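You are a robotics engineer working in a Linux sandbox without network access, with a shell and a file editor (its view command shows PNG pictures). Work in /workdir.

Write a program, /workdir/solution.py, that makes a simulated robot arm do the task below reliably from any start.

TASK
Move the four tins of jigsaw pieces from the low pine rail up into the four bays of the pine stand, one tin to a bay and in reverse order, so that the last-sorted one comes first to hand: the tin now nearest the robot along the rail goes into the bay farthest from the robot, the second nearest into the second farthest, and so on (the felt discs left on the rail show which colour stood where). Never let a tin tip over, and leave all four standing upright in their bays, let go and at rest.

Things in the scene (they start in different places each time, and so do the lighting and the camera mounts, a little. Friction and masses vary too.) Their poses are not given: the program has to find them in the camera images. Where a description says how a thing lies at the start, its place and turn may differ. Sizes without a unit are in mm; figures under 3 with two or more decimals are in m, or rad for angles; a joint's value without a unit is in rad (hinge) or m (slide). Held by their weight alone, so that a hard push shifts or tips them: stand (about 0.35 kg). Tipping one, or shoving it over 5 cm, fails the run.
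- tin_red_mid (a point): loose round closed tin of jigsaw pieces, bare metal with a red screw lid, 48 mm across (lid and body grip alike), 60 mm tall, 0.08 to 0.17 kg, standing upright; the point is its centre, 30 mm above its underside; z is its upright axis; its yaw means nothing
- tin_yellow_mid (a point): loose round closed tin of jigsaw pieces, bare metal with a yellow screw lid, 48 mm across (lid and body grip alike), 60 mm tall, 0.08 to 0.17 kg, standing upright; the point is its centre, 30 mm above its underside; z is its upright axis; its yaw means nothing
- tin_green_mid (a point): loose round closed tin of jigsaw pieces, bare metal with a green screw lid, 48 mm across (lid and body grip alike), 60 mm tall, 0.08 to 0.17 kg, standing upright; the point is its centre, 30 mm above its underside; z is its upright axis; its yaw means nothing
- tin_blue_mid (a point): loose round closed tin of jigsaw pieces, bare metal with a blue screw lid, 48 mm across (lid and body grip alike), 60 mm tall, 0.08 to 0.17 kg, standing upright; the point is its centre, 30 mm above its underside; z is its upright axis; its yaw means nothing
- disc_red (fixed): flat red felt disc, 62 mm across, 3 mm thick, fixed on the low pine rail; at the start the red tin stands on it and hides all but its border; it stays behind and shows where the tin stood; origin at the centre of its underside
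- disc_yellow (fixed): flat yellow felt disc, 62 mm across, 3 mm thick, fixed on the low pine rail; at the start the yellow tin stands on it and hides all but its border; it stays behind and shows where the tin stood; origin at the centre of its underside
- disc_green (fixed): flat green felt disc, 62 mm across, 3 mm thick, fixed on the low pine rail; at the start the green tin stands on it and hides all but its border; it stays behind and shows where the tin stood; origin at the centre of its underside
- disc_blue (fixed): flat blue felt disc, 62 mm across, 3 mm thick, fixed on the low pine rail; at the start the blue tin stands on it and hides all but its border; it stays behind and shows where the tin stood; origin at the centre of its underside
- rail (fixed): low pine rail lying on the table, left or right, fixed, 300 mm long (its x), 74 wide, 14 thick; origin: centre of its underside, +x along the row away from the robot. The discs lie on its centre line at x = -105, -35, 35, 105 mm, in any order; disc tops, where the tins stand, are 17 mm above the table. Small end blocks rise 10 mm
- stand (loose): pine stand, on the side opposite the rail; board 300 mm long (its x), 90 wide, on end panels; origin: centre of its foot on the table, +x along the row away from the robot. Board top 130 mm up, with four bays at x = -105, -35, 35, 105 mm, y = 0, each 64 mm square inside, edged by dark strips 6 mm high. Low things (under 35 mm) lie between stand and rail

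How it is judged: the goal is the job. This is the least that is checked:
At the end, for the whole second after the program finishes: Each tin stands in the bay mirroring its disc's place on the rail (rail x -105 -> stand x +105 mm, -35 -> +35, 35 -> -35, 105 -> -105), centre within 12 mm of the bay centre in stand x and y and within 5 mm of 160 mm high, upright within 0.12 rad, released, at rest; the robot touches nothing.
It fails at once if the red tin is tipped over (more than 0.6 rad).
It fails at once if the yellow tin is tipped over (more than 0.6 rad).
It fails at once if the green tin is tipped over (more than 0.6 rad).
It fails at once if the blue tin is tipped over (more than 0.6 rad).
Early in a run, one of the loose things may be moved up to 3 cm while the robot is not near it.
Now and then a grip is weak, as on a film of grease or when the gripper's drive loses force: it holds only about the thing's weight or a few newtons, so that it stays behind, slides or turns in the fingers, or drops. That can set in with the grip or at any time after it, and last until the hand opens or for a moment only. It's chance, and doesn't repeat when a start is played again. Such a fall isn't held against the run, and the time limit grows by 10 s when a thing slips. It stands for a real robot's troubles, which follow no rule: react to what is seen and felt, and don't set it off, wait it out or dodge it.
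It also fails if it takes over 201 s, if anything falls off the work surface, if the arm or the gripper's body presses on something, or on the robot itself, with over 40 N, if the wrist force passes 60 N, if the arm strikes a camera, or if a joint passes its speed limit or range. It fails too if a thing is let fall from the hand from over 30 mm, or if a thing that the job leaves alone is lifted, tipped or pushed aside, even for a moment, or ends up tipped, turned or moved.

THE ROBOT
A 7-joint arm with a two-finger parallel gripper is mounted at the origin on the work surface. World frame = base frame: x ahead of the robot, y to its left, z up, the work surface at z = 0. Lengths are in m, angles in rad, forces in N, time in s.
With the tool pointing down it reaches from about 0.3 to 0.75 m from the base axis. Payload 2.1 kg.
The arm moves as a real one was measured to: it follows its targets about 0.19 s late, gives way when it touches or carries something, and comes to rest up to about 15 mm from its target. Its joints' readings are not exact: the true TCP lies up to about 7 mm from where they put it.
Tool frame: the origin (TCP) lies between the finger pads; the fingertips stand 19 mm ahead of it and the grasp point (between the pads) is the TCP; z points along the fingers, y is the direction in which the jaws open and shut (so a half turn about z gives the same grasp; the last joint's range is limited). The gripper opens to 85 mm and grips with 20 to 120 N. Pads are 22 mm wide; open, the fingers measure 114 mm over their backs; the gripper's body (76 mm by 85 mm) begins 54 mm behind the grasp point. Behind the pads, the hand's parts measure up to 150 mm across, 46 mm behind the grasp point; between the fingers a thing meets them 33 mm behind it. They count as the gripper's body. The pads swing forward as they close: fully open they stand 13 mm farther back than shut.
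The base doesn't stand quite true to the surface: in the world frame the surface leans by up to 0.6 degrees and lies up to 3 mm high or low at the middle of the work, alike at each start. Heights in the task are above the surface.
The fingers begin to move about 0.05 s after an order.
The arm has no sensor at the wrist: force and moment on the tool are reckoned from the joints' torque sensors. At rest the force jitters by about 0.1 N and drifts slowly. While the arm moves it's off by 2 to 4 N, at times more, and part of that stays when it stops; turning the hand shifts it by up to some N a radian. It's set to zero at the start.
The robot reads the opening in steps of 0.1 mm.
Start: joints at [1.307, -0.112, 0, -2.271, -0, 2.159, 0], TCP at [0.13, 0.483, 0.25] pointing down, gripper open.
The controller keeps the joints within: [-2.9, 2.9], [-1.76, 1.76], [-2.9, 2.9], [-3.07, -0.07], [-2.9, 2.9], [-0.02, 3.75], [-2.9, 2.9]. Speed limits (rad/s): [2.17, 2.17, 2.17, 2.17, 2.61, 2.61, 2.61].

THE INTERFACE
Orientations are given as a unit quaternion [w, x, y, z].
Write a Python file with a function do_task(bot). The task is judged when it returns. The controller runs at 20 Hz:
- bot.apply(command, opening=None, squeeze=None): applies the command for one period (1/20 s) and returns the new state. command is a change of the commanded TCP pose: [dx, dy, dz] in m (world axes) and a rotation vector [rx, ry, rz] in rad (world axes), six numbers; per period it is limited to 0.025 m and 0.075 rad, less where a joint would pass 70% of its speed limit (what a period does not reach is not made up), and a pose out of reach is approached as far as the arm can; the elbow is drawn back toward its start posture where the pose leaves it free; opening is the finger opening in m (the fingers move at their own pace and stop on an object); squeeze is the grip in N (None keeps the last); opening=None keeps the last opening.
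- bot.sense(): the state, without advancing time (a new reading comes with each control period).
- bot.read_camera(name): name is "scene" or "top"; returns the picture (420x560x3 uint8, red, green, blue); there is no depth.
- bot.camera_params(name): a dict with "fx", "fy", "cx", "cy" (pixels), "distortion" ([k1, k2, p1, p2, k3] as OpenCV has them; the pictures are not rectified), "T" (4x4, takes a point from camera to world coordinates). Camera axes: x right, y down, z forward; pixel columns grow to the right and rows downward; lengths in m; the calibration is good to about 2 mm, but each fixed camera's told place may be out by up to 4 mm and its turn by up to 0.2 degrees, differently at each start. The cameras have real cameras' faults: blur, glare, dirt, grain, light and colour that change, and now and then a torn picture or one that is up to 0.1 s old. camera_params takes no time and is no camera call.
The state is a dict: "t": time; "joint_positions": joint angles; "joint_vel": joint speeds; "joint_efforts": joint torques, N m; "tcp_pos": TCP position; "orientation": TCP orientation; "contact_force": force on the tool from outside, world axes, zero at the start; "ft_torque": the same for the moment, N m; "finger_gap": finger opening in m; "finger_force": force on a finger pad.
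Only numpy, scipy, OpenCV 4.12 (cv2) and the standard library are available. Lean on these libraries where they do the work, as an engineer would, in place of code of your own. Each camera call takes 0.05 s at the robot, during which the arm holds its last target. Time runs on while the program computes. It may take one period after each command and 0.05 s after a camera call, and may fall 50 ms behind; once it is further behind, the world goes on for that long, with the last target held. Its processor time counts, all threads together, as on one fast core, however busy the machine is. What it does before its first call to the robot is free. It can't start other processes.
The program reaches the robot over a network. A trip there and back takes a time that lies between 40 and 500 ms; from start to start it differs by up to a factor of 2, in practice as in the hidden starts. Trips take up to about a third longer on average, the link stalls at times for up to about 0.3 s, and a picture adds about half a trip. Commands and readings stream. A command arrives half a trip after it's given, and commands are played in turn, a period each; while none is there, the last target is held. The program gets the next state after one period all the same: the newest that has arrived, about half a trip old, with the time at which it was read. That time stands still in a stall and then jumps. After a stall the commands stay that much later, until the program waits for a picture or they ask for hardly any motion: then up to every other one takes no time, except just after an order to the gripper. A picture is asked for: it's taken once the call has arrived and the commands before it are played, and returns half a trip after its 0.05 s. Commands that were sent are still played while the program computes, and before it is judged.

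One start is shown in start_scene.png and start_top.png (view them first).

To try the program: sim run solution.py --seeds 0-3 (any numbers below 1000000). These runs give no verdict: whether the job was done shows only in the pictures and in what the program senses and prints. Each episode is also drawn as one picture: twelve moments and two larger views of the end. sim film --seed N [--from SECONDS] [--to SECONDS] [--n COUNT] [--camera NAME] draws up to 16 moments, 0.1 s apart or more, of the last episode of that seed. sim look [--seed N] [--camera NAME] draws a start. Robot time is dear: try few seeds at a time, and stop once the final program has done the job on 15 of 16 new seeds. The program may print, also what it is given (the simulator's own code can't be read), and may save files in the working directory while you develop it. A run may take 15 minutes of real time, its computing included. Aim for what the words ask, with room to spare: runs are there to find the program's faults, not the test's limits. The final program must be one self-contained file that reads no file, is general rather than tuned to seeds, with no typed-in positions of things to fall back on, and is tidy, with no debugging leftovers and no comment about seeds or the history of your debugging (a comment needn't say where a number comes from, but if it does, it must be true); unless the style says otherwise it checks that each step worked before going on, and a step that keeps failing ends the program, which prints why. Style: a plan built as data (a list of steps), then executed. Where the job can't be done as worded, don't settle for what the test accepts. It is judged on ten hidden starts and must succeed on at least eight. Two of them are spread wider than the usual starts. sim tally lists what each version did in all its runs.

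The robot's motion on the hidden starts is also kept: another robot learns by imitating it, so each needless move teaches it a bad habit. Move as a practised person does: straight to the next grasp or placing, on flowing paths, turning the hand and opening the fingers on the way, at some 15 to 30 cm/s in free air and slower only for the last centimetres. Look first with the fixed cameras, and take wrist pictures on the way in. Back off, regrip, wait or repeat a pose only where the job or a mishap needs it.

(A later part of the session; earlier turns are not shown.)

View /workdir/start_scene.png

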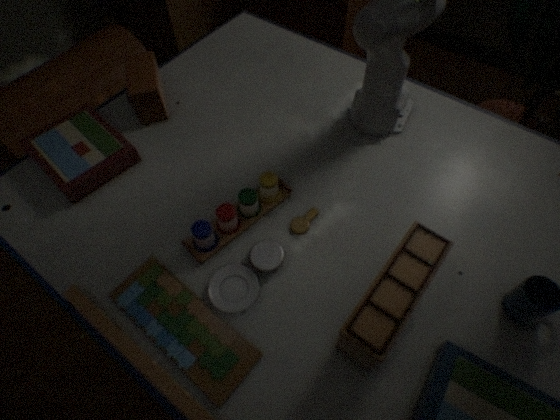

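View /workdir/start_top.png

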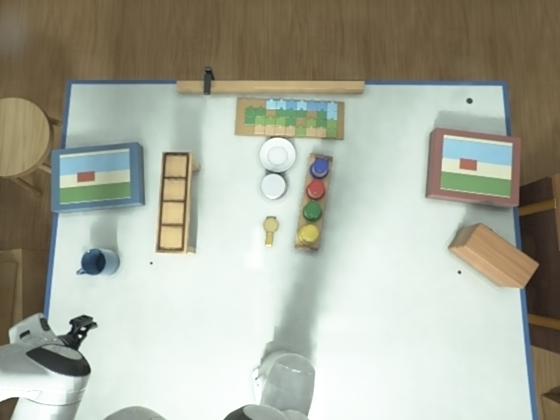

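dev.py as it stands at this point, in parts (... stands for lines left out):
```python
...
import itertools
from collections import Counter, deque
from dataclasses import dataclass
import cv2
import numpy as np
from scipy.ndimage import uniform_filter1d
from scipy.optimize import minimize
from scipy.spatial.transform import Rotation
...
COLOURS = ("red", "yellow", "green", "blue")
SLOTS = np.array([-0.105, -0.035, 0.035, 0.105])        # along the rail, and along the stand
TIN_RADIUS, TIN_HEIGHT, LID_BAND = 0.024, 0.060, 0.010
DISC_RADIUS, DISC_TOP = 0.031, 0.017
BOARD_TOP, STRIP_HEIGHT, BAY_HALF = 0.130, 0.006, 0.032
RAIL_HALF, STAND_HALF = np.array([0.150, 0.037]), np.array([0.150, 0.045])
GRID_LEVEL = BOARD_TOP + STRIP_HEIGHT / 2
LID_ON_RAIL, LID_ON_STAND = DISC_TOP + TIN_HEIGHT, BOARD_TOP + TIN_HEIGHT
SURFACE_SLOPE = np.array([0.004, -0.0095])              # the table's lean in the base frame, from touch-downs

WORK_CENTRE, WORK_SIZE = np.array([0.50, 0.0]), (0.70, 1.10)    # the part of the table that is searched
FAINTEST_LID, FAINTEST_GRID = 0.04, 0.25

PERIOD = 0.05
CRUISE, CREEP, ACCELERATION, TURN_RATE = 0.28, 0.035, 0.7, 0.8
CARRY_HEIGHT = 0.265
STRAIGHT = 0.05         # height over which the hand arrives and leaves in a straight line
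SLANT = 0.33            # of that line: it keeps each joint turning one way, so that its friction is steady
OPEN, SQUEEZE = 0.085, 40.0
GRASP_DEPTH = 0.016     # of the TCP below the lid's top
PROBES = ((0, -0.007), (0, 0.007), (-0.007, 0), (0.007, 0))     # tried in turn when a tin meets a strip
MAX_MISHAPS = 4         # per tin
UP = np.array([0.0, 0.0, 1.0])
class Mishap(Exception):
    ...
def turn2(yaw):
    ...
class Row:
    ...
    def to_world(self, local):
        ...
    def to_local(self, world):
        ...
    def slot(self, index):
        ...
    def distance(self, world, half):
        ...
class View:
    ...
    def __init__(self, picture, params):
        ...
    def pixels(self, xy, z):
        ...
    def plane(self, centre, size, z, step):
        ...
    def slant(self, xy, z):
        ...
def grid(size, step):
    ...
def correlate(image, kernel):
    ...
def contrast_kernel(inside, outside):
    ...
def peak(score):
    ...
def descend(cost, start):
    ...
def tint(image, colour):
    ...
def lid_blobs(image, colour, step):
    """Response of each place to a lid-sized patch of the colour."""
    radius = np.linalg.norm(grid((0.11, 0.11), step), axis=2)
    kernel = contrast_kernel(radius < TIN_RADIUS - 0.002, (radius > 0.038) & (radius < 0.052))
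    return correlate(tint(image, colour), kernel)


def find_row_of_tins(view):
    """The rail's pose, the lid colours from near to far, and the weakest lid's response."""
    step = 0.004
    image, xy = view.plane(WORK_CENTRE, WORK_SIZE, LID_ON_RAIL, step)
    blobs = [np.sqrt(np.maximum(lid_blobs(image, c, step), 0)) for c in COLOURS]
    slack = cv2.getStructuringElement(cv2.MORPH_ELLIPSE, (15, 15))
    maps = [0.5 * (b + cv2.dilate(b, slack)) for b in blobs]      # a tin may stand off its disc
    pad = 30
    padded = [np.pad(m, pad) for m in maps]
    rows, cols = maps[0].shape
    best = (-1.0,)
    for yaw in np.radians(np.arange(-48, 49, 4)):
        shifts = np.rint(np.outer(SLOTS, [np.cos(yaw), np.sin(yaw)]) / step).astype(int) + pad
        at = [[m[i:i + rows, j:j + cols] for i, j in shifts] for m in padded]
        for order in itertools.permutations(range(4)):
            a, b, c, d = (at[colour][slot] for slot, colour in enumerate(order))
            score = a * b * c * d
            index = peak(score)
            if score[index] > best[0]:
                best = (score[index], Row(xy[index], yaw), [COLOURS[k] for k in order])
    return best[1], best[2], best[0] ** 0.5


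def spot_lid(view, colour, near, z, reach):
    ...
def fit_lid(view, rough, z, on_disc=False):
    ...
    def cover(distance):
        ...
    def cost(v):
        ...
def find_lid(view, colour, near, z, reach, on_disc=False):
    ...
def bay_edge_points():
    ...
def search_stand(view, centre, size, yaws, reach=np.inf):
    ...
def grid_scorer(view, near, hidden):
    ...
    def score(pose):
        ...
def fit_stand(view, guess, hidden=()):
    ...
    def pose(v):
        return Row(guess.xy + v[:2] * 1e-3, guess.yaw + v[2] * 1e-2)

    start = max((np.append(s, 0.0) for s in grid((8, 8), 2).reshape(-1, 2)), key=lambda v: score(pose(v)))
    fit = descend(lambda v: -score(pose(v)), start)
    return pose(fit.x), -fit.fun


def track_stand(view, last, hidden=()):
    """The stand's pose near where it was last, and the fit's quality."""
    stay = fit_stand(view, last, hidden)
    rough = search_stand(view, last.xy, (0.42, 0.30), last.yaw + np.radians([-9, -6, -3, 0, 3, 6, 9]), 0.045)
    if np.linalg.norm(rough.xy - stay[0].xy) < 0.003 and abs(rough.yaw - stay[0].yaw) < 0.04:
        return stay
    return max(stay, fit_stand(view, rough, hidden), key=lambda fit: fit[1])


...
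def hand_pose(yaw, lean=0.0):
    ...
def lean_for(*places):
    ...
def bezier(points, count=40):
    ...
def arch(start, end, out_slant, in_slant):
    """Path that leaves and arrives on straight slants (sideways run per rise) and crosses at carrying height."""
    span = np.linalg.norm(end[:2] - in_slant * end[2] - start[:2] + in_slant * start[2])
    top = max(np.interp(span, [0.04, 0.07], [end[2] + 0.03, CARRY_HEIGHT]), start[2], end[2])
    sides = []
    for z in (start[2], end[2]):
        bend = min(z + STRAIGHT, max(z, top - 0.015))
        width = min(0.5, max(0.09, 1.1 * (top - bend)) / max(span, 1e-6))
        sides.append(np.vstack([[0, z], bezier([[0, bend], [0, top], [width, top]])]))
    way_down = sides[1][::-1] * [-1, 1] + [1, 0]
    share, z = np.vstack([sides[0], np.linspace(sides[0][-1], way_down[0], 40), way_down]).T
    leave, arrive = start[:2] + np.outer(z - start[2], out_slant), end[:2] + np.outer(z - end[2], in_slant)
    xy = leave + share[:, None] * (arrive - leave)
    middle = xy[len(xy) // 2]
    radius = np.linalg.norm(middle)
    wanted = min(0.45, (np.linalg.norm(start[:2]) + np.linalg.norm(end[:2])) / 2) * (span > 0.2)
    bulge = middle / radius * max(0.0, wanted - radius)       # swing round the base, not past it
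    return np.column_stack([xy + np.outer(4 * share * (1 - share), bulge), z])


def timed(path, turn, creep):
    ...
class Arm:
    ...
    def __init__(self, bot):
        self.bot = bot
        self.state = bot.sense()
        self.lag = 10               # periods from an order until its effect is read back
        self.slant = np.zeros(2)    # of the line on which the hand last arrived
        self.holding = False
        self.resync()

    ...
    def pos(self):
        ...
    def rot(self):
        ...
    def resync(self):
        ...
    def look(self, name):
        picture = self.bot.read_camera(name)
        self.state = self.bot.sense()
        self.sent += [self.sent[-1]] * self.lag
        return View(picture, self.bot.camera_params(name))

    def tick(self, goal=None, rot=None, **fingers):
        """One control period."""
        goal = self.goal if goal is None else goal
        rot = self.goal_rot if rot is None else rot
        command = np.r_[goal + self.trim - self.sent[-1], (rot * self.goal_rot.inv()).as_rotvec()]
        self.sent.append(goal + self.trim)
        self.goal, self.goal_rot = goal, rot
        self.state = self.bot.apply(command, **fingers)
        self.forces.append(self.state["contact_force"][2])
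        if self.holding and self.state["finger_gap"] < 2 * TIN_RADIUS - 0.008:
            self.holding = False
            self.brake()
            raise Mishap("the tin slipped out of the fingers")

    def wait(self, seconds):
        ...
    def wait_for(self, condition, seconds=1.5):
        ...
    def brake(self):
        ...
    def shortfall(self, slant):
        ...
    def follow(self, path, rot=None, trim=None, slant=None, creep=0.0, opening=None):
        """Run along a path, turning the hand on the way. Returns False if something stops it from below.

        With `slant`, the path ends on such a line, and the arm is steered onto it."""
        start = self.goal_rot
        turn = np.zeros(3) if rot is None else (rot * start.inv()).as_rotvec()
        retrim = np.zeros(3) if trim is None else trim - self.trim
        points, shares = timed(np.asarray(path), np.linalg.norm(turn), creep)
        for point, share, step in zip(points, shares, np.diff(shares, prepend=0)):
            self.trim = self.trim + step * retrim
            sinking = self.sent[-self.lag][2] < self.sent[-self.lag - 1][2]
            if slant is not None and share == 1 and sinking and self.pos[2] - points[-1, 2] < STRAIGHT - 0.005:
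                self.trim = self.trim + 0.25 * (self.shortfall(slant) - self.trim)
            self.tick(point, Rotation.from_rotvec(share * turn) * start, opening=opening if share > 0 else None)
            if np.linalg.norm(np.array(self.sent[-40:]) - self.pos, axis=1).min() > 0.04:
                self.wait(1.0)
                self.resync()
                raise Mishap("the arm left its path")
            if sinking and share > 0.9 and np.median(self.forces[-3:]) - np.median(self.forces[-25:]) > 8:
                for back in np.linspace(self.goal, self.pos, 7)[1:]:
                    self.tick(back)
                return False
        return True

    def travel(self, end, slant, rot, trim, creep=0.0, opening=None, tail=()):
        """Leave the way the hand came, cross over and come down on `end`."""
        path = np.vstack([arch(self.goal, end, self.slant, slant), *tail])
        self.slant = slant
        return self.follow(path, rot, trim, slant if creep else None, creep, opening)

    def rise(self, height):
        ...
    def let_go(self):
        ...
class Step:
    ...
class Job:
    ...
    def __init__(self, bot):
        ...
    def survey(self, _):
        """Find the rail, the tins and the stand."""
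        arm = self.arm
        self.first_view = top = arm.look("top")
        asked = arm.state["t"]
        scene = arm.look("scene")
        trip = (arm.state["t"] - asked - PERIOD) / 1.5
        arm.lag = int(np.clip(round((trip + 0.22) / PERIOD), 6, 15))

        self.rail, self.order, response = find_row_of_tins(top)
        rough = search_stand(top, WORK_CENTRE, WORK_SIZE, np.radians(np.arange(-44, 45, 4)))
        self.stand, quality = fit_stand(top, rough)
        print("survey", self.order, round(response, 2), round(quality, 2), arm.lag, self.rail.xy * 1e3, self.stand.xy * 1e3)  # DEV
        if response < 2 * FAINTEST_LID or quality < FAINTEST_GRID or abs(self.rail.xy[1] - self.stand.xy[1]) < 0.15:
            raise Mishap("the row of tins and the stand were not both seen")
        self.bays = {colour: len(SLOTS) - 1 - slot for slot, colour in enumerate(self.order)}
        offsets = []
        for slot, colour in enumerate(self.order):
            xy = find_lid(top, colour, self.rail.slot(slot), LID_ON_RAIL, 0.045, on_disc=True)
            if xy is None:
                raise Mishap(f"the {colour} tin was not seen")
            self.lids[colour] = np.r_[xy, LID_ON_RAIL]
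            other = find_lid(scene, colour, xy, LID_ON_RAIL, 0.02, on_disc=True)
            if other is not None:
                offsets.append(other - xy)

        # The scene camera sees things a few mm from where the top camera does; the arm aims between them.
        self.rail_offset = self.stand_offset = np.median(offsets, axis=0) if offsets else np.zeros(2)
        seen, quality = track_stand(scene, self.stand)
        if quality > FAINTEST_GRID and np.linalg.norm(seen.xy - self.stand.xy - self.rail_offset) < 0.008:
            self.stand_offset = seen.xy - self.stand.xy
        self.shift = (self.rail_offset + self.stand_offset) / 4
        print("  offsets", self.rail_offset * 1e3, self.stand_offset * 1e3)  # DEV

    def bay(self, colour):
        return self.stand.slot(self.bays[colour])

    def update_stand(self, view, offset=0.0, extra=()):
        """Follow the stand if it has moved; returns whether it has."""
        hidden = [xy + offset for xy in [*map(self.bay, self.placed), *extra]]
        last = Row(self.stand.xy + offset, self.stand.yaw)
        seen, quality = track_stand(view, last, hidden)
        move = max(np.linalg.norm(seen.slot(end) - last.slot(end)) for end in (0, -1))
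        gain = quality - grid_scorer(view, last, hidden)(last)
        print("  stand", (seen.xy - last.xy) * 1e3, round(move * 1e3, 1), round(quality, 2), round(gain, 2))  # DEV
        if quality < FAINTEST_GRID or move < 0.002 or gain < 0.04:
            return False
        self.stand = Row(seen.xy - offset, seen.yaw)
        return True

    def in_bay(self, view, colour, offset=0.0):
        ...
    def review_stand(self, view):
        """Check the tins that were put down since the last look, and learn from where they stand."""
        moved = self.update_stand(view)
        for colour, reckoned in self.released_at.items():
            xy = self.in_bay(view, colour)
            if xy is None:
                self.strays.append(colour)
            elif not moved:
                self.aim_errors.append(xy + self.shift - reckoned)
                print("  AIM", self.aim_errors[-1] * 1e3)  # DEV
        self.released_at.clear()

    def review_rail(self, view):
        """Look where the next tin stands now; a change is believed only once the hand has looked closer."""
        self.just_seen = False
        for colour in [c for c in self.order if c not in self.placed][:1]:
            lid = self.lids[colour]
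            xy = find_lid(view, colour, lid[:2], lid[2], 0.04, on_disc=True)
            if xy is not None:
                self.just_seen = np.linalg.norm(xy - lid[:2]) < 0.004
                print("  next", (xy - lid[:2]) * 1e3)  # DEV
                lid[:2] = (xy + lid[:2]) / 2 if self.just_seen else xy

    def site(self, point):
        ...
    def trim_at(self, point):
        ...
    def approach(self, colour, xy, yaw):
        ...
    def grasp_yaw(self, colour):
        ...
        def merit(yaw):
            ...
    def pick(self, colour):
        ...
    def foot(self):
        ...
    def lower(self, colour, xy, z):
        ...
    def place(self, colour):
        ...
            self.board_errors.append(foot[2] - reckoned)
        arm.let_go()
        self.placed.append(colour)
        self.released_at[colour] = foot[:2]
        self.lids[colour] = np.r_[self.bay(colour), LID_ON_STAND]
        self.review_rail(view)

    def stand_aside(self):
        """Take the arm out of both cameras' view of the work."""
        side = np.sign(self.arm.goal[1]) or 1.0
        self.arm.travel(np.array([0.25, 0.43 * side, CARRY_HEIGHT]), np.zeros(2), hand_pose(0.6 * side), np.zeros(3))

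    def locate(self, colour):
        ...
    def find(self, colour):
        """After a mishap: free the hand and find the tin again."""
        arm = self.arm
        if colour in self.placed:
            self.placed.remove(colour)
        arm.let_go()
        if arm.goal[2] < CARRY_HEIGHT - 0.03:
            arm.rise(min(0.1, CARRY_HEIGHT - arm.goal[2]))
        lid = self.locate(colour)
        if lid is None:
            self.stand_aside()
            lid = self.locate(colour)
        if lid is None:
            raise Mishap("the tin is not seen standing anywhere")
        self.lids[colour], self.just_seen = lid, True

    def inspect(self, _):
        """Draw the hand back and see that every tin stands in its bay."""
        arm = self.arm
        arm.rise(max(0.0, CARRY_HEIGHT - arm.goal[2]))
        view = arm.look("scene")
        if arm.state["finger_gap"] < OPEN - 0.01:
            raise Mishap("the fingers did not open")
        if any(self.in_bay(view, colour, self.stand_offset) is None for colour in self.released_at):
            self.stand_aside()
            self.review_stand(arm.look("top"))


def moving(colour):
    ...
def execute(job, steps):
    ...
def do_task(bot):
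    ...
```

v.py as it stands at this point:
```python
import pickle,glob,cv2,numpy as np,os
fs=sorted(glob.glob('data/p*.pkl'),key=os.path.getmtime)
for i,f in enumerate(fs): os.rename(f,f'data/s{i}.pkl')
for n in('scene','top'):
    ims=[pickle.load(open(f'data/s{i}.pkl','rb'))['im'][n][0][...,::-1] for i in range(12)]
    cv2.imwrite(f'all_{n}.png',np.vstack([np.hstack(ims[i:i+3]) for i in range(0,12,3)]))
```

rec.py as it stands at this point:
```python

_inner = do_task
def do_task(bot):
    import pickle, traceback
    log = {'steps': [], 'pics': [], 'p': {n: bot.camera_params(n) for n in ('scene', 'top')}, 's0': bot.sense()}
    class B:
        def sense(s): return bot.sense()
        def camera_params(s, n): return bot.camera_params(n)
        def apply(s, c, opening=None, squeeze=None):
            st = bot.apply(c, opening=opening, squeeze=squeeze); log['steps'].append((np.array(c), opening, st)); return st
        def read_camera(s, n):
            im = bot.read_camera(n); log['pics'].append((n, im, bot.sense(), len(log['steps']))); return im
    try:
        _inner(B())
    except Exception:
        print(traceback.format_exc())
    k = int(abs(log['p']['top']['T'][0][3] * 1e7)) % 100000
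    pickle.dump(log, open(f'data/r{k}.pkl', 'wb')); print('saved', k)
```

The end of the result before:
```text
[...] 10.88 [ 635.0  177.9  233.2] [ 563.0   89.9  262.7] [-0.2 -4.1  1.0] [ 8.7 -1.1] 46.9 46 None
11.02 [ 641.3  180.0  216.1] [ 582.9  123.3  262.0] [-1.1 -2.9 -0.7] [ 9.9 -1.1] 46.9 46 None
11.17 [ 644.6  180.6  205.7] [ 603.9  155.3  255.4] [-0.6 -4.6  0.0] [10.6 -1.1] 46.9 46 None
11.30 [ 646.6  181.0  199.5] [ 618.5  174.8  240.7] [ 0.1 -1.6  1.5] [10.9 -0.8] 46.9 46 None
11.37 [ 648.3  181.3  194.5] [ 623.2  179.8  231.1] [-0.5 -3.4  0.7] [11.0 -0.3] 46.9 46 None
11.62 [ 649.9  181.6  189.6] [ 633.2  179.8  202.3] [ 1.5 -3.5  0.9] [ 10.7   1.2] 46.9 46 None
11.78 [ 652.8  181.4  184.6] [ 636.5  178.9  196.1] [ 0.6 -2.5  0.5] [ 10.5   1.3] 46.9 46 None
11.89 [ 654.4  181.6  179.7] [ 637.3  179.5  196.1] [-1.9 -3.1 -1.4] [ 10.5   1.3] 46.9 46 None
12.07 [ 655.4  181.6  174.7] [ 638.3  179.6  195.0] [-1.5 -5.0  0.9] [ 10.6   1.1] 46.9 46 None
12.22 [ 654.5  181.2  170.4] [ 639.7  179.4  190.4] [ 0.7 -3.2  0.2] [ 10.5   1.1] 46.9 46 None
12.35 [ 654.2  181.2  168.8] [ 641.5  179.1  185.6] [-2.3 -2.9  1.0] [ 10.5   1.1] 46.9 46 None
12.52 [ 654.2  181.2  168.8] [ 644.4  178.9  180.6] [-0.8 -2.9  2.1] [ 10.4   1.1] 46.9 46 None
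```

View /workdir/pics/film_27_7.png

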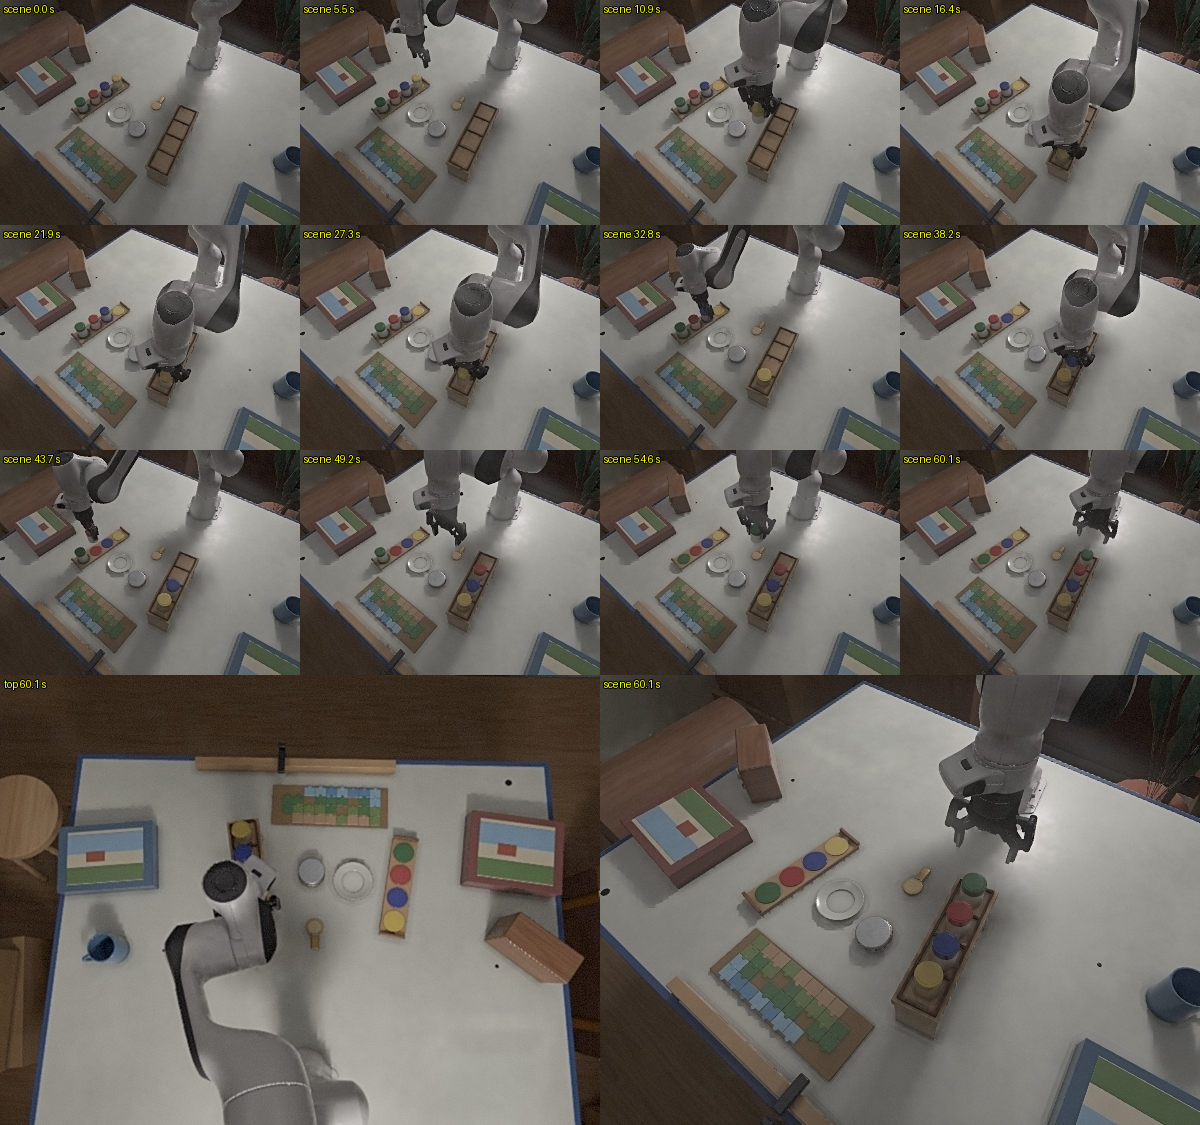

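```bash
cd /workdir; python3 - <<'E'
s=open('dev.py').read()
def rep(a,b,new):
    global s
    i=s.index(a);j=s.index(b,i);s=s[:i]+new+s[j:]
def sub(a,b):
    global s
    assert a in s,a
    s=s.replace(a,b)
sub("SURFACE_SLOPE = np.array([0.004, -0.0095])              # the table's lean in the base frame, from touch-downs\n",
"""
# Calibration of this robot, measured by setting tins down.
SURFACE_SLOPE = np.array([0.004, -0.0062])      # of the table, by the arm's readings
BASE_TWIST = 0.006                              # about z, from the arm's readings to the true TCP
OVERRUN = 0.002                                 # outward, as the arm comes to rest
""")
sub("FAINTEST_LID, FAINTEST_GRID = 0.04, 0.25","FAINTEST_LID, FAINTEST_GRID = 0.07, 0.15                        # weakest matches that are believed")
sub('''def find_row_of_tins(view):
    """The rail's pose, the lid colours from near to far, and the weakest lid's response."""
    step = 0.004
    image, xy = view.plane(WORK_CENTRE, WORK_SIZE, LID_ON_RAIL, step)
    blobs = [np.sqrt(np.maximum(lid_blobs(image, c, step), 0)) for c in COLOURS]
''','''def find_row_of_tins(views):
    """The rail's pose, the lid colours from near to far, and the lids' mean response."""
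    step = 0.004
    xy = grid(WORK_SIZE, step) + WORK_CENTRE
    images = [view.plane(WORK_CENTRE, WORK_SIZE, LID_ON_RAIL, step)[0] for view in views]
    blobs = [np.mean([np.sqrt(lid_blobs(image, c, step).clip(0)) for image in images], axis=0) for c in COLOURS]
''')
sub('''def track_stand(view, last, hidden=()):
    """The stand's pose near where it was last, and the fit's quality."""
''','''def track_stand(view, last, hidden=()):
    """The stand's pose near where it was last seen, and the fit's quality."""
''')
sub('''def track_stand(''','''def find_stand(top, scene):
    """The stand's pose anywhere in the work area as the top camera sees it, and the fit's quality."""
    yaws = np.radians(np.arange(-44, 45, 4))
    found = fit_stand(top, search_stand(top, WORK_CENTRE, WORK_SIZE, yaws))
    if found[1] > 2 * FAINTEST_GRID:
        return found
    return max(found, track_stand(top, search_stand(scene, WORK_CENTRE, WORK_SIZE, yaws)), key=lambda fit: fit[1])


def track_stand(''')
sub("        self.holding = False\n        self.resync()","        self.holding = False\n        self.faltered = False       # the grip has been weak at some time since it closed\n        self.resync()")
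sub('''        if self.holding and self.state["finger_gap"] < 2 * TIN_RADIUS - 0.008:
            self.holding = False
''','''        self.check_grip()

    def check_grip(self):
        if not self.holding:
            return
        self.faltered |= self.state["finger_force"] < SQUEEZE / 2
        if self.state["finger_gap"] < 2 * TIN_RADIUS - 0.008:
            self.holding = False
''')
sub("        self.sent += [self.sent[-1]] * self.lag\n","        self.sent += [self.sent[-1]] * self.lag\n        self.check_grip()\n")
sub("            if sinking and share > 0.9 and np.median(self.forces[-3:]) - np.median(self.forces[-25:]) > 8:","""            pushed_back = np.median(self.forces[-3:]) - np.median(self.forces[-25:])
            if sinking and share > 0.9 and pushed_back > (6.0 if self.faltered else 8.0):""")
rep("    def travel(","    def rise",'''    def travel(self, end, slant, rot, trim, creep=0.0, steer=False, opening=None, tail=()):
        """Leave the way the hand came, cross over and come down on `end`."""
        path = np.vstack([arch(self.goal, end, self.slant, slant), *tail])
        self.slant = slant
        return self.follow(path, rot, trim, slant if steer else None, creep, opening)

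''')
sub('''        self.holding = False
        self.tick(opening=OPEN)
        self.wait(0.15)''','''        self.holding = self.faltered = False
        self.tick(opening=OPEN)
        self.wait(0.1)

    def gripping(self):
        """Wait for the closing fingers to bear on something."""
        return self.wait_for(lambda state: state["finger_force"] > SQUEEZE / 2, 1.2)''')
sub("top = max(np.interp(span, [0.04, 0.07], [end[2] + 0.03, CARRY_HEIGHT]), start[2], end[2])","top = max(np.interp(span, [0.04, 0.07], [end[2] + 0.03, CARRY_HEIGHT]), start[2], end[2])")
rep("        self.rail, self.order, response","    def bay(",'''        self.rail, self.order, response = find_row_of_tins([top, scene])
        self.stand, quality = find_stand(top, scene)
        print("survey", self.order, round(response, 2), round(quality, 2), arm.lag, self.rail.xy * 1e3, self.stand.xy * 1e3)  # DEV
        if response < FAINTEST_LID or quality < FAINTEST_GRID or abs(self.rail.xy[1] - self.stand.xy[1]) < 0.15:
            raise Mishap("the row of tins and the stand were not both seen")
        self.bays = {colour: len(SLOTS) - 1 - slot for slot, colour in enumerate(self.order)}
        sights = {colour: [find_lid(view, colour, self.rail.slot(slot), LID_ON_RAIL, 0.04, on_disc=True)
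                           for view in (top, scene)] for slot, colour in enumerate(self.order)}

        # The scene camera sees things a few mm from where the top camera does.
        offsets = [b - a for a, b in sights.values() if a is not None and b is not None]
        self.rail_offset = self.stand_offset = np.median(offsets, axis=0) if offsets else np.zeros(2)
        seen, quality = track_stand(scene, self.stand)
        if quality > FAINTEST_GRID and np.linalg.norm(seen.xy - self.stand.xy - self.rail_offset) < 0.008:
            self.stand_offset = seen.xy - self.stand.xy
        print("  offsets", self.rail_offset * 1e3, self.stand_offset * 1e3)  # DEV
        for colour, (a, b) in sights.items():
            if a is None and b is None:
                raise Mishap(f"the {colour} tin was not seen")
            self.lids[colour] = np.r_[b - self.rail_offset if a is None else a, LID_ON_RAIL]

    def to_arm(self, xy):
        """A place in the arm's readings; the truth is taken to lie halfway between the two cameras."""
        return turn2(-BASE_TWIST) @ (xy + (self.rail_offset + self.stand_offset) / 4)

''')
sub('''    def update_stand(self, view, offset=0.0, extra=()):
        """Follow the stand if it has moved; returns whether it has."""''','''    def update_stand(self, view, offset=0.0, extra=(), least=0.002):
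        """Follow the stand if it has moved by more than `least`; returns whether it has."""''')
sub("move < 0.002 or gain < 0.04:","move < least or gain < (0.04 if move < 0.006 else 0.08):")
rep("        for colour, reckoned in self.released_at.items():","    def review_rail",'''        for colour, reckoned in self.released_at.items():
            xy = self.in_bay(view, colour)
            if xy is None and self.in_bay(self.arm.look("scene"), colour, self.stand_offset) is None:
                self.strays.append(colour)
            elif xy is not None and not moved:
                self.aim_errors.append(self.to_arm(xy) - reckoned)
                print("  AIM", self.aim_errors[-1] * 1e3)  # DEV
        self.released_at.clear()

''')
rep("    def pick(","    def stand_aside",'''    def grasp_point(self, colour):
        lid = self.lids[colour]
        return np.r_[self.to_arm(lid[:2]), lid[2] - GRASP_DEPTH]

    def reach(self, colour, yaw):
        """Bring the open fingers down on both sides of a tin, looking on the way unless it was just seen."""
        arm, lid = self.arm, self.lids[colour]
        rot, slant = hand_pose(yaw, self.lean), self.approach(colour, lid[:2], yaw)
        back, short = np.r_[slant, 1], np.r_[-OVERRUN * turn2(yaw)[:, 0], 0]
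        just_seen, self.just_seen = self.just_seen, False
        end = self.grasp_point(colour) + short
        if just_seen:
            arrived = arm.travel(end, slant, rot, self.trim_at(lid), creep=0.02, steer=True, opening=OPEN)
        else:
            arm.travel(end + 0.07 * back, slant, rot, self.trim_at(lid), opening=OPEN)
            xy = self.lid_from_scene(colour)
            print("  closer", None if xy is None else (xy - lid[:2]) * 1e3)  # DEV
            if xy is not None and np.linalg.norm(xy - lid[:2]) > 0.006:
                lid[:2] = xy
                end = self.grasp_point(colour) + short
            path = np.vstack([bezier([arm.goal, end + 0.06 * back, end + 0.04 * back]), end])
            arrived = arm.follow(path, slant=slant, creep=0.02)
        arm.wait(0.2)
        if not (arrived and arm.wait_for(lambda state: state["tcp_pos"][2] - end[2] < 0.012, 0.8)):
            raise Mishap("a finger met something on the way down")

    def lid_from_scene(self, colour):
        """Where the scene camera sees a tin's lid, near its last place and at the same height, or None."""
        lid = self.lids[colour]
        view = self.arm.look("scene")
        xy = find_lid(view, colour, lid[:2] + self.rail_offset, lid[2], 0.04, self.site(lid) == "rail")
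        return None if xy is None else xy - self.rail_offset

    def pick(self, colour):
        arm, lid = self.arm, self.lids[colour]
        site, yaw = self.site(lid), self.grasp_yaw(colour)
        self.lean = lean_for(lid, self.bay(colour))
        self.reach(colour, yaw)
        arm.tick(opening=0.0, squeeze=SQUEEZE)
        if site == "rail":
            self.review_stand(arm.look("top"))
        if not arm.gripping():
            print(f"pick {colour}: the grip is weak, closing again")
            arm.let_go()
            arm.wait_for(lambda state: state["finger_gap"] > 2 * TIN_RADIUS + 0.01)
            arm.tick(opening=0.0)
        firm, gap = arm.gripping(), arm.state["finger_gap"]
        miss = self.grasp_point(colour) - arm.pos
        print(f"  grasp t={arm.state['t']:.1f}", -miss * 1e3, "trim", arm.trim * 1e3, gap, round(arm.state["finger_force"]))  # DEV
        if not firm or abs(gap - 2 * TIN_RADIUS) > 0.004:
            raise Mishap(f"no firm grip (gap {gap * 1e3:.0f} mm, {arm.state['finger_force']:.0f} N)")
        if abs(miss[:2] @ turn2(yaw)[:, 0]) > 0.008:
            raise Mishap("the tin is held by the pads' edge")
        # The jaws have centred the tin between them; along the pads it is where it was seen.
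        self.foot_in_hand = arm.rot.inv().apply(miss - (TIN_HEIGHT - GRASP_DEPTH) * UP) * [1, 0, 1]
        self.trims[site] = arm.shortfall(arm.slant)
        arm.holding = True

    def foot(self):
        """Centre of the held tin's underside, by the arm's readings."""
        return self.arm.pos + self.arm.rot.apply(self.foot_in_hand)

    def lower(self, colour, xy, z, steer):
        """Bring the held tin's underside to a point and press lightly. Returns False if it was stopped short."""
        arm, yaw = self.arm, self.stand.yaw
        rot, slant = hand_pose(yaw, self.lean), self.approach(colour, xy, yaw)
        end = np.r_[xy - OVERRUN * turn2(yaw)[:, 0], z + 0.002] - rot.apply(self.foot_in_hand)
        press = np.r_[0.006 * slant, -0.005]        # a little inward, as the arm gives way outward
        arrived = arm.travel(end, slant, rot, self.trim_at(end), creep=0.033, steer=steer, tail=[end + press])
        self.trims["stand"] = arm.trim
        arm.wait(0.2)
        self.review_rail(arm.look("top"), colour)
        while self.foot()[2] < z - 0.003 and z > BOARD_TOP - 0.010:     # nothing under it yet
            print("  deeper", round((self.foot()[2] - z) * 1e3, 1))  # DEV
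            z -= 0.004
            arm.follow([arm.goal, arm.goal - 0.004 * UP])
            arm.wait(arm.lag * PERIOD + 0.2)
        return arrived

    def place(self, colour):
        arm = self.arm
        aim_error = np.sum(self.aim_errors, axis=0) / (len(self.aim_errors) + 0.5)
        reckoned = BOARD_TOP + SURFACE_SLOPE @ (self.bay(colour) - self.lids[colour][:2])
        floor = reckoned + np.median([0.0, *self.board_errors])
        probes, probe, heights = deque(PROBES), (0, 0), []
        for attempt in range(len(PROBES) + 4):
            aim = self.to_arm(self.bay(colour)) - aim_error + turn2(self.stand.yaw) @ probe
            arrived = self.lower(colour, aim, floor, steer=attempt == 0)
            foot = self.foot()
            early, wide = foot[2] - floor, np.linalg.norm(foot[:2] - aim)
            print(f"  touch t={arm.state['t']:.1f} early {early * 1e3:.1f}", (foot[:2] - aim) @ turn2(self.stand.yaw) * 1e3, probe, "trim", arm.trim * 1e3, arrived, arm.faltered)  # DEV
            if arrived and (early < 0.6 * STRIP_HEIGHT or arm.faltered and early < 0.010 and wide < 0.005):
                break
            # Too high: the stand has moved, the tin has slid down in the fingers, or it is on a strip.
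            print(f"place {colour}: touched {early * 1e3:.0f} mm too high")
            arm.rise(0.045)
            moved = self.update_stand(arm.look("scene"), self.stand_offset, [self.bay(colour)], least=0.006)
            heights = [] if moved else [*heights, foot[2]]
            if arm.faltered or early > 1.5 * STRIP_HEIGHT or not (probes or moved):
                probe, floor = (0, 0), min(heights, default=foot[2])
            elif moved or wide > 0.007:
                probe = (0, 0)
            else:
                probe = probes.popleft()
        else:
            raise Mishap("the tin does not go down into its bay")
        if attempt == 0 and not arm.faltered:
            self.board_errors.append(foot[2] - reckoned)
        arm.let_go()
        self.placed.append(colour)
        self.released_at[colour] = foot[:2]
        self.lids[colour] = np.r_[self.bay(colour), LID_ON_STAND]

''')
sub('''    def review_rail(self, view):''','''    def review_rail(self, view, held):''')
sub("if c not in self.placed][:1]:","if c != held and c not in self.placed][:1]:")
rep("        if arm.goal[2] < CARRY_HEIGHT - 0.03:","        if lid is None:\n            raise",'''        arm.rise(np.clip(CARRY_HEIGHT - arm.goal[2], 0.0, 0.1))
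        lid, xy = self.lids[colour], self.lid_from_scene(colour)
        if xy is not None and np.linalg.norm(xy - lid[:2]) < 0.010:      # it has stayed behind
            lid = np.r_[xy, lid[2]]
        else:
            self.stand_aside()
            lid = self.locate(colour)
''')
sub('''        if arm.state["finger_gap"] < OPEN - 0.01:
            raise Mishap("the fingers did not open")
''','')
open('dev.py','w').write(s)
E
cat > t9.py <<'E'
# offline: survey on stored starts, and stand re-tracking from a wrong guess with the arm in the way
from dev import *
import pickle,time
np.set_printoptions(precision=1,suppress=True)
for i in range(12):
    d=pickle.load(open(f'data/s{i}.pkl','rb'))
    for j in range(2):
        v=View(d['im']['top'][j],d['p']['top']);w=View(d['im']['scene'][j],d['p']['scene'])
        rail,o,r=find_row_of_tins([v,w]);st,q=find_stand(v,w);s2=search_stand(w,WORK_CENTRE,WORK_SIZE,np.radians(np.arange(-44,45,4)))
        print(i,o,rail.xy*1e3,round(r,2),round(q,2),(s2.xy-st.xy)*1e3,end=' | ')
    print()
rng=np.random.default_rng(0)
for k in(76792,33916,93221):
  L=pickle.load(open(f'data/r{k}.pkl','rb'));P=L['pics'];V=[View(im,L['p'][n]) for n,im,s,_ in P]
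  st,_=find_stand(V[3],V[2]);ref,_=track_stand(V[2],st)
  for i,(n,im,s,_) in enumerate(P):
    if n=='scene' and st.distance(s['tcp_pos'][:2],STAND_HALF)<.01:
        E=[]
        b=np.argmin([np.linalg.norm(st.slot(b)-s['tcp_pos'][:2]) for b in range(4)])
        if b<3: continue
        for t in range(6):
            a=rng.uniform(0,6.3);g=Row(ref.xy+.025*np.array([np.cos(a),np.sin(a)]),ref.yaw);f,q=track_stand(V[i],g,[g.slot(3)]);E.append('%.1f/%.2f'%(np.linalg.norm(f.slot(3)-ref.slot(3))*1e3,q-grid_scorer(V[i],g,[g.slot(3)])(g)))
        print(k,i,E)
E
python3 t9.py; cat dev.py rec.py > x4.py; sim run x4.py --seeds 0,12-16 | grep -vE "^    (pick|place) [a-z]+$|next|survey None"
```

```text
0 ['red', 'green', 'yellow', 'blue'] [432. 232.] 0.2 0.58 [-10.7  -3.9] | 0 ['red', 'green', 'yellow', 'blue'] [432. 232.] 0.21 0.58 [-10.7  -3.9] | 
1 ['yellow', 'red', 'blue', 'green'] [ 480. -328.] 0.28 0.52 [ 5.6 -4.5] | 1 ['yellow', 'red', 'blue', 'green'] [ 480. -328.] 0.28 0.52 [ 5.6 -4.5] | 
2 ['green', 'blue', 'yellow', 'red'] [ 468. -340.] 0.27 0.57 [-0.5 -1.5] | 2 ['green', 'blue', 'yellow', 'red'] [ 468. -340.] 0.27 0.57 [ 2.5 -1.6] | 
3 ['green', 'red', 'blue', 'yellow'] [536. 148.] 0.27 0.55 [-7.   3.4] | 3 ['green', 'red', 'blue', 'yellow'] [536. 148.] 0.27 0.55 [-6.9  3.4] | 
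4 ['red', 'blue', 'yellow', 'green'] [ 424. -288.] 0.26 0.53 [-0.2  1.5] | 4 ['red', 'blue', 'yellow', 'green'] [ 424. -288.] 0.27 0.52 [-0.3  1.4] | 
5 ['blue', 'green', 'yellow', 'red'] [544. 116.] 0.27 0.52 [ 0.2 -3.5] | 5 ['blue', 'green', 'yellow', 'red'] [544. 116.] 0.27 0.52 [ 0.3 -3.4] | 
6 ['red', 'green', 'blue', 'yellow'] [ 496. -144.] 0.29 0.57 [-6.4  1.6] | 6 ['red', 'green', 'blue', 'yellow'] [ 496. -144.] 0.29 0.57 [-6.7  1.7] | 
7 ['red', 'yellow', 'blue', 'green'] [556. 184.] 0.27 0.54 [1.  0.1] | 7 ['red', 'yellow', 'blue', 'green'] [556. 184.] 0.27 0.54 [ 1.  -0.1] | 
8 ['yellow', 'blue', 'red', 'green'] [ 532. -268.] 0.26 0.55 [-1.6  3.1] | 8 ['yellow', 'blue', 'red', 'green'] [ 532. -268.] 0.26 0.55 [1.4 3.1] | 
9 ['red', 'yellow', 'green', 'blue'] [460. 340.] 0.25 0.58 [0.5 0.2] | 9 ['red', 'yellow', 'green', 'blue'] [460. 340.] 0.26 0.59 [0.5 0.2] | 
10 ['blue', 'yellow', 'red', 'green'] [508. 144.] 0.27 0.58 [-1.2  1.6] | 10 ['blue', 'yellow', 'red', 'green'] [508. 144.] 0.27 0.58 [-1.   1.6] | 
11 ['blue', 'red', 'green', 'yellow'] [468. 272.] 0.25 0.35 [ 0.8 -2.3] | 11 ['blue', 'red', 'green', 'yellow'] [468. 272.] 0.25 0.35 [ 0.8 -2.3] | 
76792 5 ['1.2/0.28', '4.5/0.22', '4.0/0.29', '4.3/0.17', '0.5/0.35', '0.6/0.29']
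76792 7 ['0.6/0.31', '2.0/0.34', '0.5/0.16', '1.0/0.26', '1.4/0.36', '1.1/0.17']
76792 9 ['2.5/0.31', '2.9/0.30', '2.1/0.30', '1.8/0.31', '2.5/0.33', '1.9/0.20']
76792 11 ['4.2/0.10', '2.4/0.18', '4.3/0.09', '4.4/0.09', '25.6/0.10', '25.3/0.16']
76792 13 ['2.6/0.36', '2.9/0.36', '3.6/0.17', '3.8/0.22', '3.1/0.26', '2.7/0.37']
33916 4 ['0.7/0.34', '0.8/0.42', '0.8/0.41', '0.8/0.24', '1.0/0.46', '1.1/0.40']
93221 4 ['0.9/0.77', '1.0/0.67', '0.9/0.58', '0.8/0.72', '0.8/0.66', '1.0/0.69']
seed 0: ran (51.58 s, 0.44 s of it while the program computed)
  peaks (forces smoothed over 0.04 s; joint_speed as a share of its limit): {'wrist_N': 6.31, 'joint_speed': 0.37}
  printed:
    survey ['red', 'green', 'yellow', 'blue'] 0.21 0.58 11 [436. 232.] [ 450.7 -158.1]
      offsets [-8.2 -1.5] [-12.3  -5.6]
      closer [-1.3  1. ]
      stand [  3.  -17.2] 17.5 0.6 0.37
      grasp t=7.3 [ 0.7 -0.4  1.4] trim [7.4 3.2 0. ] 0.047152 42
      touch t=12.2 early -0.4 [-0.3 -1.1] (0, 0) trim [10.  -2.4  0. ] True False
      closer [ 0.  -0.6]
      stand [ 0.  -0.1] 0.3 0.57 0.0
      in bay red [ 1.2 -1.1]
      AIM [1.5 0.2]
      grasp t=18.4 [-1.3  2.7  1. ] trim [6.6 5.3 0. ] 0.047152 41
    place green: the tin slipped out of the fingers
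    find green
      stand [-0.1 -0. ] 0.1 0.57 0.0
      grasp t=24.3 [0.4 1.  1.2] trim [8.6 1.7 0. ] 0.047152 42
      touch t=29.2 early 4.9 [ 0.2 -1.8] (0, 0) trim [ 9.2 -3.2  0. ] True True
      stand [-0.1 -0.3] 0.6 0.54 0.0
      in bay green [ 0.6 -4.8]
      AIM [ 1.7 -2.8]
      grasp t=34.1 [0.4 2.1 1.1] trim [8.4 4.2 0. ] 0.047152 42
      touch t=38.8 early 0.2 [-1.7 -1.5] (0, 0) trim [ 4.4 -2.   0. ] True False
      stand [-0.3 -0.3] 0.7 0.5 0.0
      in bay yellow [-1.7 -0.5]
      AIM [ 1.2 -0. ]
      grasp t=43.6 [0.3 0.8 0.7] trim [8.9 3.1 0. ] 0.047152 42
      touch t=48.4 early 0.6 [-2.3 -1.2] (0, 0) trim [ 3.8 -2.9  0. ] True False
    inspect None
      in bay blue [-0.6  0.3]
    all four tins stand in their bays
    saved 53910
seed 12: ran (46.43 s, 0.46 s of it while the program computed)
  peaks (forces smoothed over 0.04 s; joint_speed as a share of its limit): {'wrist_N': 7.29, 'joint_speed': 0.38}
  printed:
    survey ['red', 'yellow', 'green', 'blue'] 0.26 0.49 10 [ 440. -332.] [432.4 147.4]
      offsets [ 1.5 -2.1] [ 1.4 -0.9]
      closer [-0.5 -1.4]
      stand [-12.    7.9] 14.4 0.51 0.53
      grasp t=8.4 [-1.4 -1.6  1.4] trim [ 4.3 -7.4  0. ] 0.047264 42
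      touch t=13.2 early -0.4 [-0.9  1.4] (0, 0) trim [10.8  1.3  0. ] True False
      stand [-0.1  0.2] 0.6 0.48 0.0
      in bay red [3.1 3.9]
      AIM [4.4 1.5]
      grasp t=18.1 [-0.2 -1.5  1.8] trim [ 5.9 -6.3  0. ] 0.047264 42
      touch t=22.9 early -0.3 [-1.8  1.5] (0, 0) trim [4.9 0.3 0. ] True False
      stand [-0.3  0.7] 1.6 0.45 0.01
      in bay yellow [-2.7  1.4]
      AIM [2.1 1.1]
      grasp t=27.7 [0.3 0.2 0.7] trim [ 7.1 -6.   0. ] 0.047488 33
      touch t=32.9 early -0.7 [-2.8  1. ] (0, 0) trim [4.7 1.2 0. ] True False
      stand [-0.3  1.1] 2.0 0.4 0.02
      in bay green [-3.8  2.2]
      AIM [1.9 2.5]
      grasp t=38.2 [1.6 0.1 1.6] trim [ 8.  -5.6  0. ] 0.047264 42
      touch t=43.4 early 0.5 [-2.9  1.2] (0, 0) trim [4.  1.9 0. ] True False
    inspect None
      in bay blue [0.3 1.7]
    all four tins stand in their bays
    saved 164
seed 13: ran (42.8 s, 0.45 s of it while the program computed)
  peaks (forces smoothed over 0.04 s; joint_speed as a share of its limit): {'wrist_N': 5.7, 'joint_speed': 0.48}
  printed:
    survey ['red', 'yellow', 'green', 'blue'] 0.27 0.48 8 [536. -92.] [588.6 336.3]
      offsets [-4.3 -1.6] [-3.6 -1.2]
      closer [ 1.1 -0.4]
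      stand [ -5.2 -27.4] 27.9 0.51 0.44
      grasp t=7.1 [ 0.2 -1.2  1. ] trim [ 7.1 -3.9  0. ] 0.047152 42
      touch t=11.8 early 0.9 [0.9 0.1] (0, 0) trim [10.7  5.2  0. ] True False
      stand [0.2 0.2] 0.6 0.49 0.0
      in bay red [3.4 1. ]
      AIM [2.7 0.1]
      grasp t=16.6 [ 0.4 -0.4  1.3] trim [ 8.5 -1.8  0. ] 0.047152 42
      touch t=21.1 early -2.1 [ 0.1 -0.3] (0, 0) trim [9.2 4.2 0. ] True True
      stand [0.3 0.3] 0.7 0.45 0.0
      in bay yellow [-3.7  0.8]
      AIM [-1.6  2.2]
      grasp t=25.9 [1.8 0.5 1.5] trim [ 9.7 -1.2  0. ] 0.047152 42
      touch t=30.5 early 0.0 [0.1 0.8] (0, 0) trim [10.5  4.5  0. ] True False
      stand [0.4 0.5] 0.9 0.4 0.01
      in bay green [1.2 0.7]
      AIM [1.5 0.6]
      grasp t=35.1 [1.3 1.4 1.1] trim [10.3 -1.   0. ] 0.047152 42
      touch t=39.8 early 0.5 [-0.7  2.1] (0, 0) trim [9.4 4.8 0. ] True False
    inspect None
      in bay blue [0.3 1.3]
    all four tins stand in their bays
    saved 37330
seed 14: ran (44.61 s, 0.46 s of it while the program computed)
  peaks (forces smoothed over 0.04 s; joint_speed as a share of its limit): {'wrist_N': 7.47, 'joint_speed': 0.36}
  printed:
    survey ['red', 'green', 'yellow', 'blue'] 0.27 0.5 9 [ 444. -312.] [455.4 105.7]
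      offsets [2.2 0.6] [ 1.  -1.5]
      closer [-0.4 -0.6]
      stand [21.5 -5.7] 22.3 0.53 0.63
      grasp t=8.4 [-1.  -2.8  2. ] trim [ 4.2 -7.6  0. ] 0.047264 42
      touch t=13.3 early -0.9 [0.  0.3] (0, 0) trim [11.4  0.7  0. ] True False
      stand [0.  0.1] 0.4 0.51 0.0
      in bay red [-0.   5.3]
      AIM [-0.7  4.9]
      grasp t=18.3 [-0.9 -2.4  0.9] trim [ 6.2 -7.   0. ] 0.047376 32
      touch t=23.1 early 0.6 [-0.   0.9] (0, 0) trim [10.8  0.6  0. ] True False
      stand [-0.   0.3] 1.1 0.46 0.01
      in bay green [0.5 2.9]
      AIM [-0.1  5.3]
      grasp t=27.8 [ 0.5 -1.6  1.5] trim [ 7.7 -5.5  0. ] 0.047264 42
      touch t=32.4 early -0.1 [-1.1  1.3] (0, 0) trim [ 4.4 -0.2  0. ] True False
      stand [0.3 0.5] 1.3 0.41 0.01
      in bay yellow [-1.1  1.2]
      AIM [-0.3  4. ]
      grasp t=37.0 [ 0.5 -0.3  0.7] trim [ 8.2 -4.8  0. ] 0.047488 35
      touch t=41.6 early 0.8 [-2.  1.] (0, 0) trim [4.4 0.2 0. ] True False
    inspect None
      in bay blue [-0.4  0.6]
    all four tins stand in their bays
    saved 8350
seed 15: ran (44.8 s, 0.44 s of it while the program computed)
  peaks (forces smoothed over 0.04 s; joint_speed as a share of its limit): {'wrist_N': 6.21, 'joint_speed': 0.4}
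  printed:
    survey ['green', 'red', 'blue', 'yellow'] 0.27 0.6 10 [508. 168.] [ 502.3 -308.6]
      offsets [ 1.1 -2.1] [-2.8 -1.2]
      closer [1.  0.1]
      stand [19.3 16.3] 25.4 0.63 0.63
      grasp t=7.3 [-0.3  1.8  1.2] trim [7.  4.5 0. ] 0.047152 42
      touch t=12.5 early 2.7 [1.4 1.3] (0, 0) trim [ 9.3 -5.9  0. ] True True
      stand [ 0.2 -0.3] 0.5 0.61 0.0
      in bay green [5.  4.1]
      AIM [3.9 2.5]
      grasp t=17.5 [-0.2  2.   1.4] trim [7.8 3.1 0. ] 0.047152 42
      touch t=22.4 early 0.2 [0.  0.4] (0, 0) trim [ 9.2 -4.9  0. ] True False
      stand [ 0.4 -0.4] 0.7 0.59 0.01
      in bay red [ 2.1 -0.7]
      AIM [4.5 0.4]
      grasp t=27.2 [0.4 0.9 1.2] trim [9.  2.1 0. ] 0.047152 42
      touch t=31.9 early 4.9 [-0.3 -1.4] (0, 0) trim [ 8.7 -4.8  0. ] True True
      stand [ 0.3 -0.6] 1.0 0.56 0.01
      in bay blue [ 0.7 -1.4]
      AIM [4.4 1.1]
      grasp t=37.0 [ 1.9 -0.3  1.1] trim [10.1  1.6  0. ] 0.047152 42
      touch t=41.7 early 0.1 [-1.1 -1.4] (0, 0) trim [ 7.9 -5.5  0. ] True False
    inspect None
      in bay yellow [0.  3.1]
    all four tins stand in their bays
    saved 57336
seed 16: ran (45.98 s, 0.54 s of it while the program computed)
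  peaks (forces smoothed over 0.04 s; joint_speed as a share of its limit): {'wrist_N': 7.29, 'joint_speed': 0.38}
  printed:
    survey ['green', 'blue', 'yellow', 'red'] 0.25 0.51 10 [ 424. -328.] [421.5 124.2]
      offsets [2.8 9.9] [4.1 7.1]
      closer [ 0.1 -0.4]
      stand [ -6.4 -18.4] 20.0 0.52 0.62
      grasp t=8.7 [-1.5 -2.1  1.5] trim [ 3.8 -7.8  0. ] 0.047152 42
      touch t=13.7 early -0.5 [-0.1  0.8] (0, 0) trim [11.5  1.1  0. ] True False
      stand [-0.1  0.1] 0.6 0.5 0.0
      in bay green [2.6 2.8]
      AIM [2.3 2.5]
      grasp t=18.6 [-0.6 -1.9  1.5] trim [ 5.8 -6.9  0. ] 0.047152 42
      touch t=23.4 early -0.1 [-0.4  1.2] (0, 0) trim [5.3 0.  0. ] True False
      stand [-0.2  0.4] 1.0 0.48 0.01
      in bay blue [1.5 1.8]
      AIM [3.3 2.7]
      grasp t=28.2 [ 0.2 -0.8  1.2] trim [ 7. -6.  0.] 0.047264 42
      touch t=33.0 early 0.2 [-1.7  1. ] (0, 0) trim [4.7 0.6 0. ] True False
      stand [-0.2  0.5] 1.1 0.44 0.01
      in bay yellow [-3.4  1.7]
      AIM [0.3 2.5]
      grasp t=37.9 [ 1.8 -0.4  1.8] trim [ 8.  -5.6  0. ] 0.047264 42
      touch t=42.8 early -0.2 [-1.5  2.4] (0, 0) trim [3.9 5.5 0. ] True False
    inspect None
      in bay red [2.3 2.7]
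    all four tins stand in their bays
    saved 17798
seed 0 drawn, picture: /workdir/pics/film_33_0.png
seed 12 drawn, picture: /workdir/pics/film_33_12.png
seed 13 drawn, picture: /workdir/pics/film_33_13.png
seed 14 drawn, picture: /workdir/pics/film_33_14.png
seed 15 drawn, picture: /workdir/pics/film_33_15.png
seed 16 drawn, picture: /workdir/pics/film_33_16.png
6 run
```

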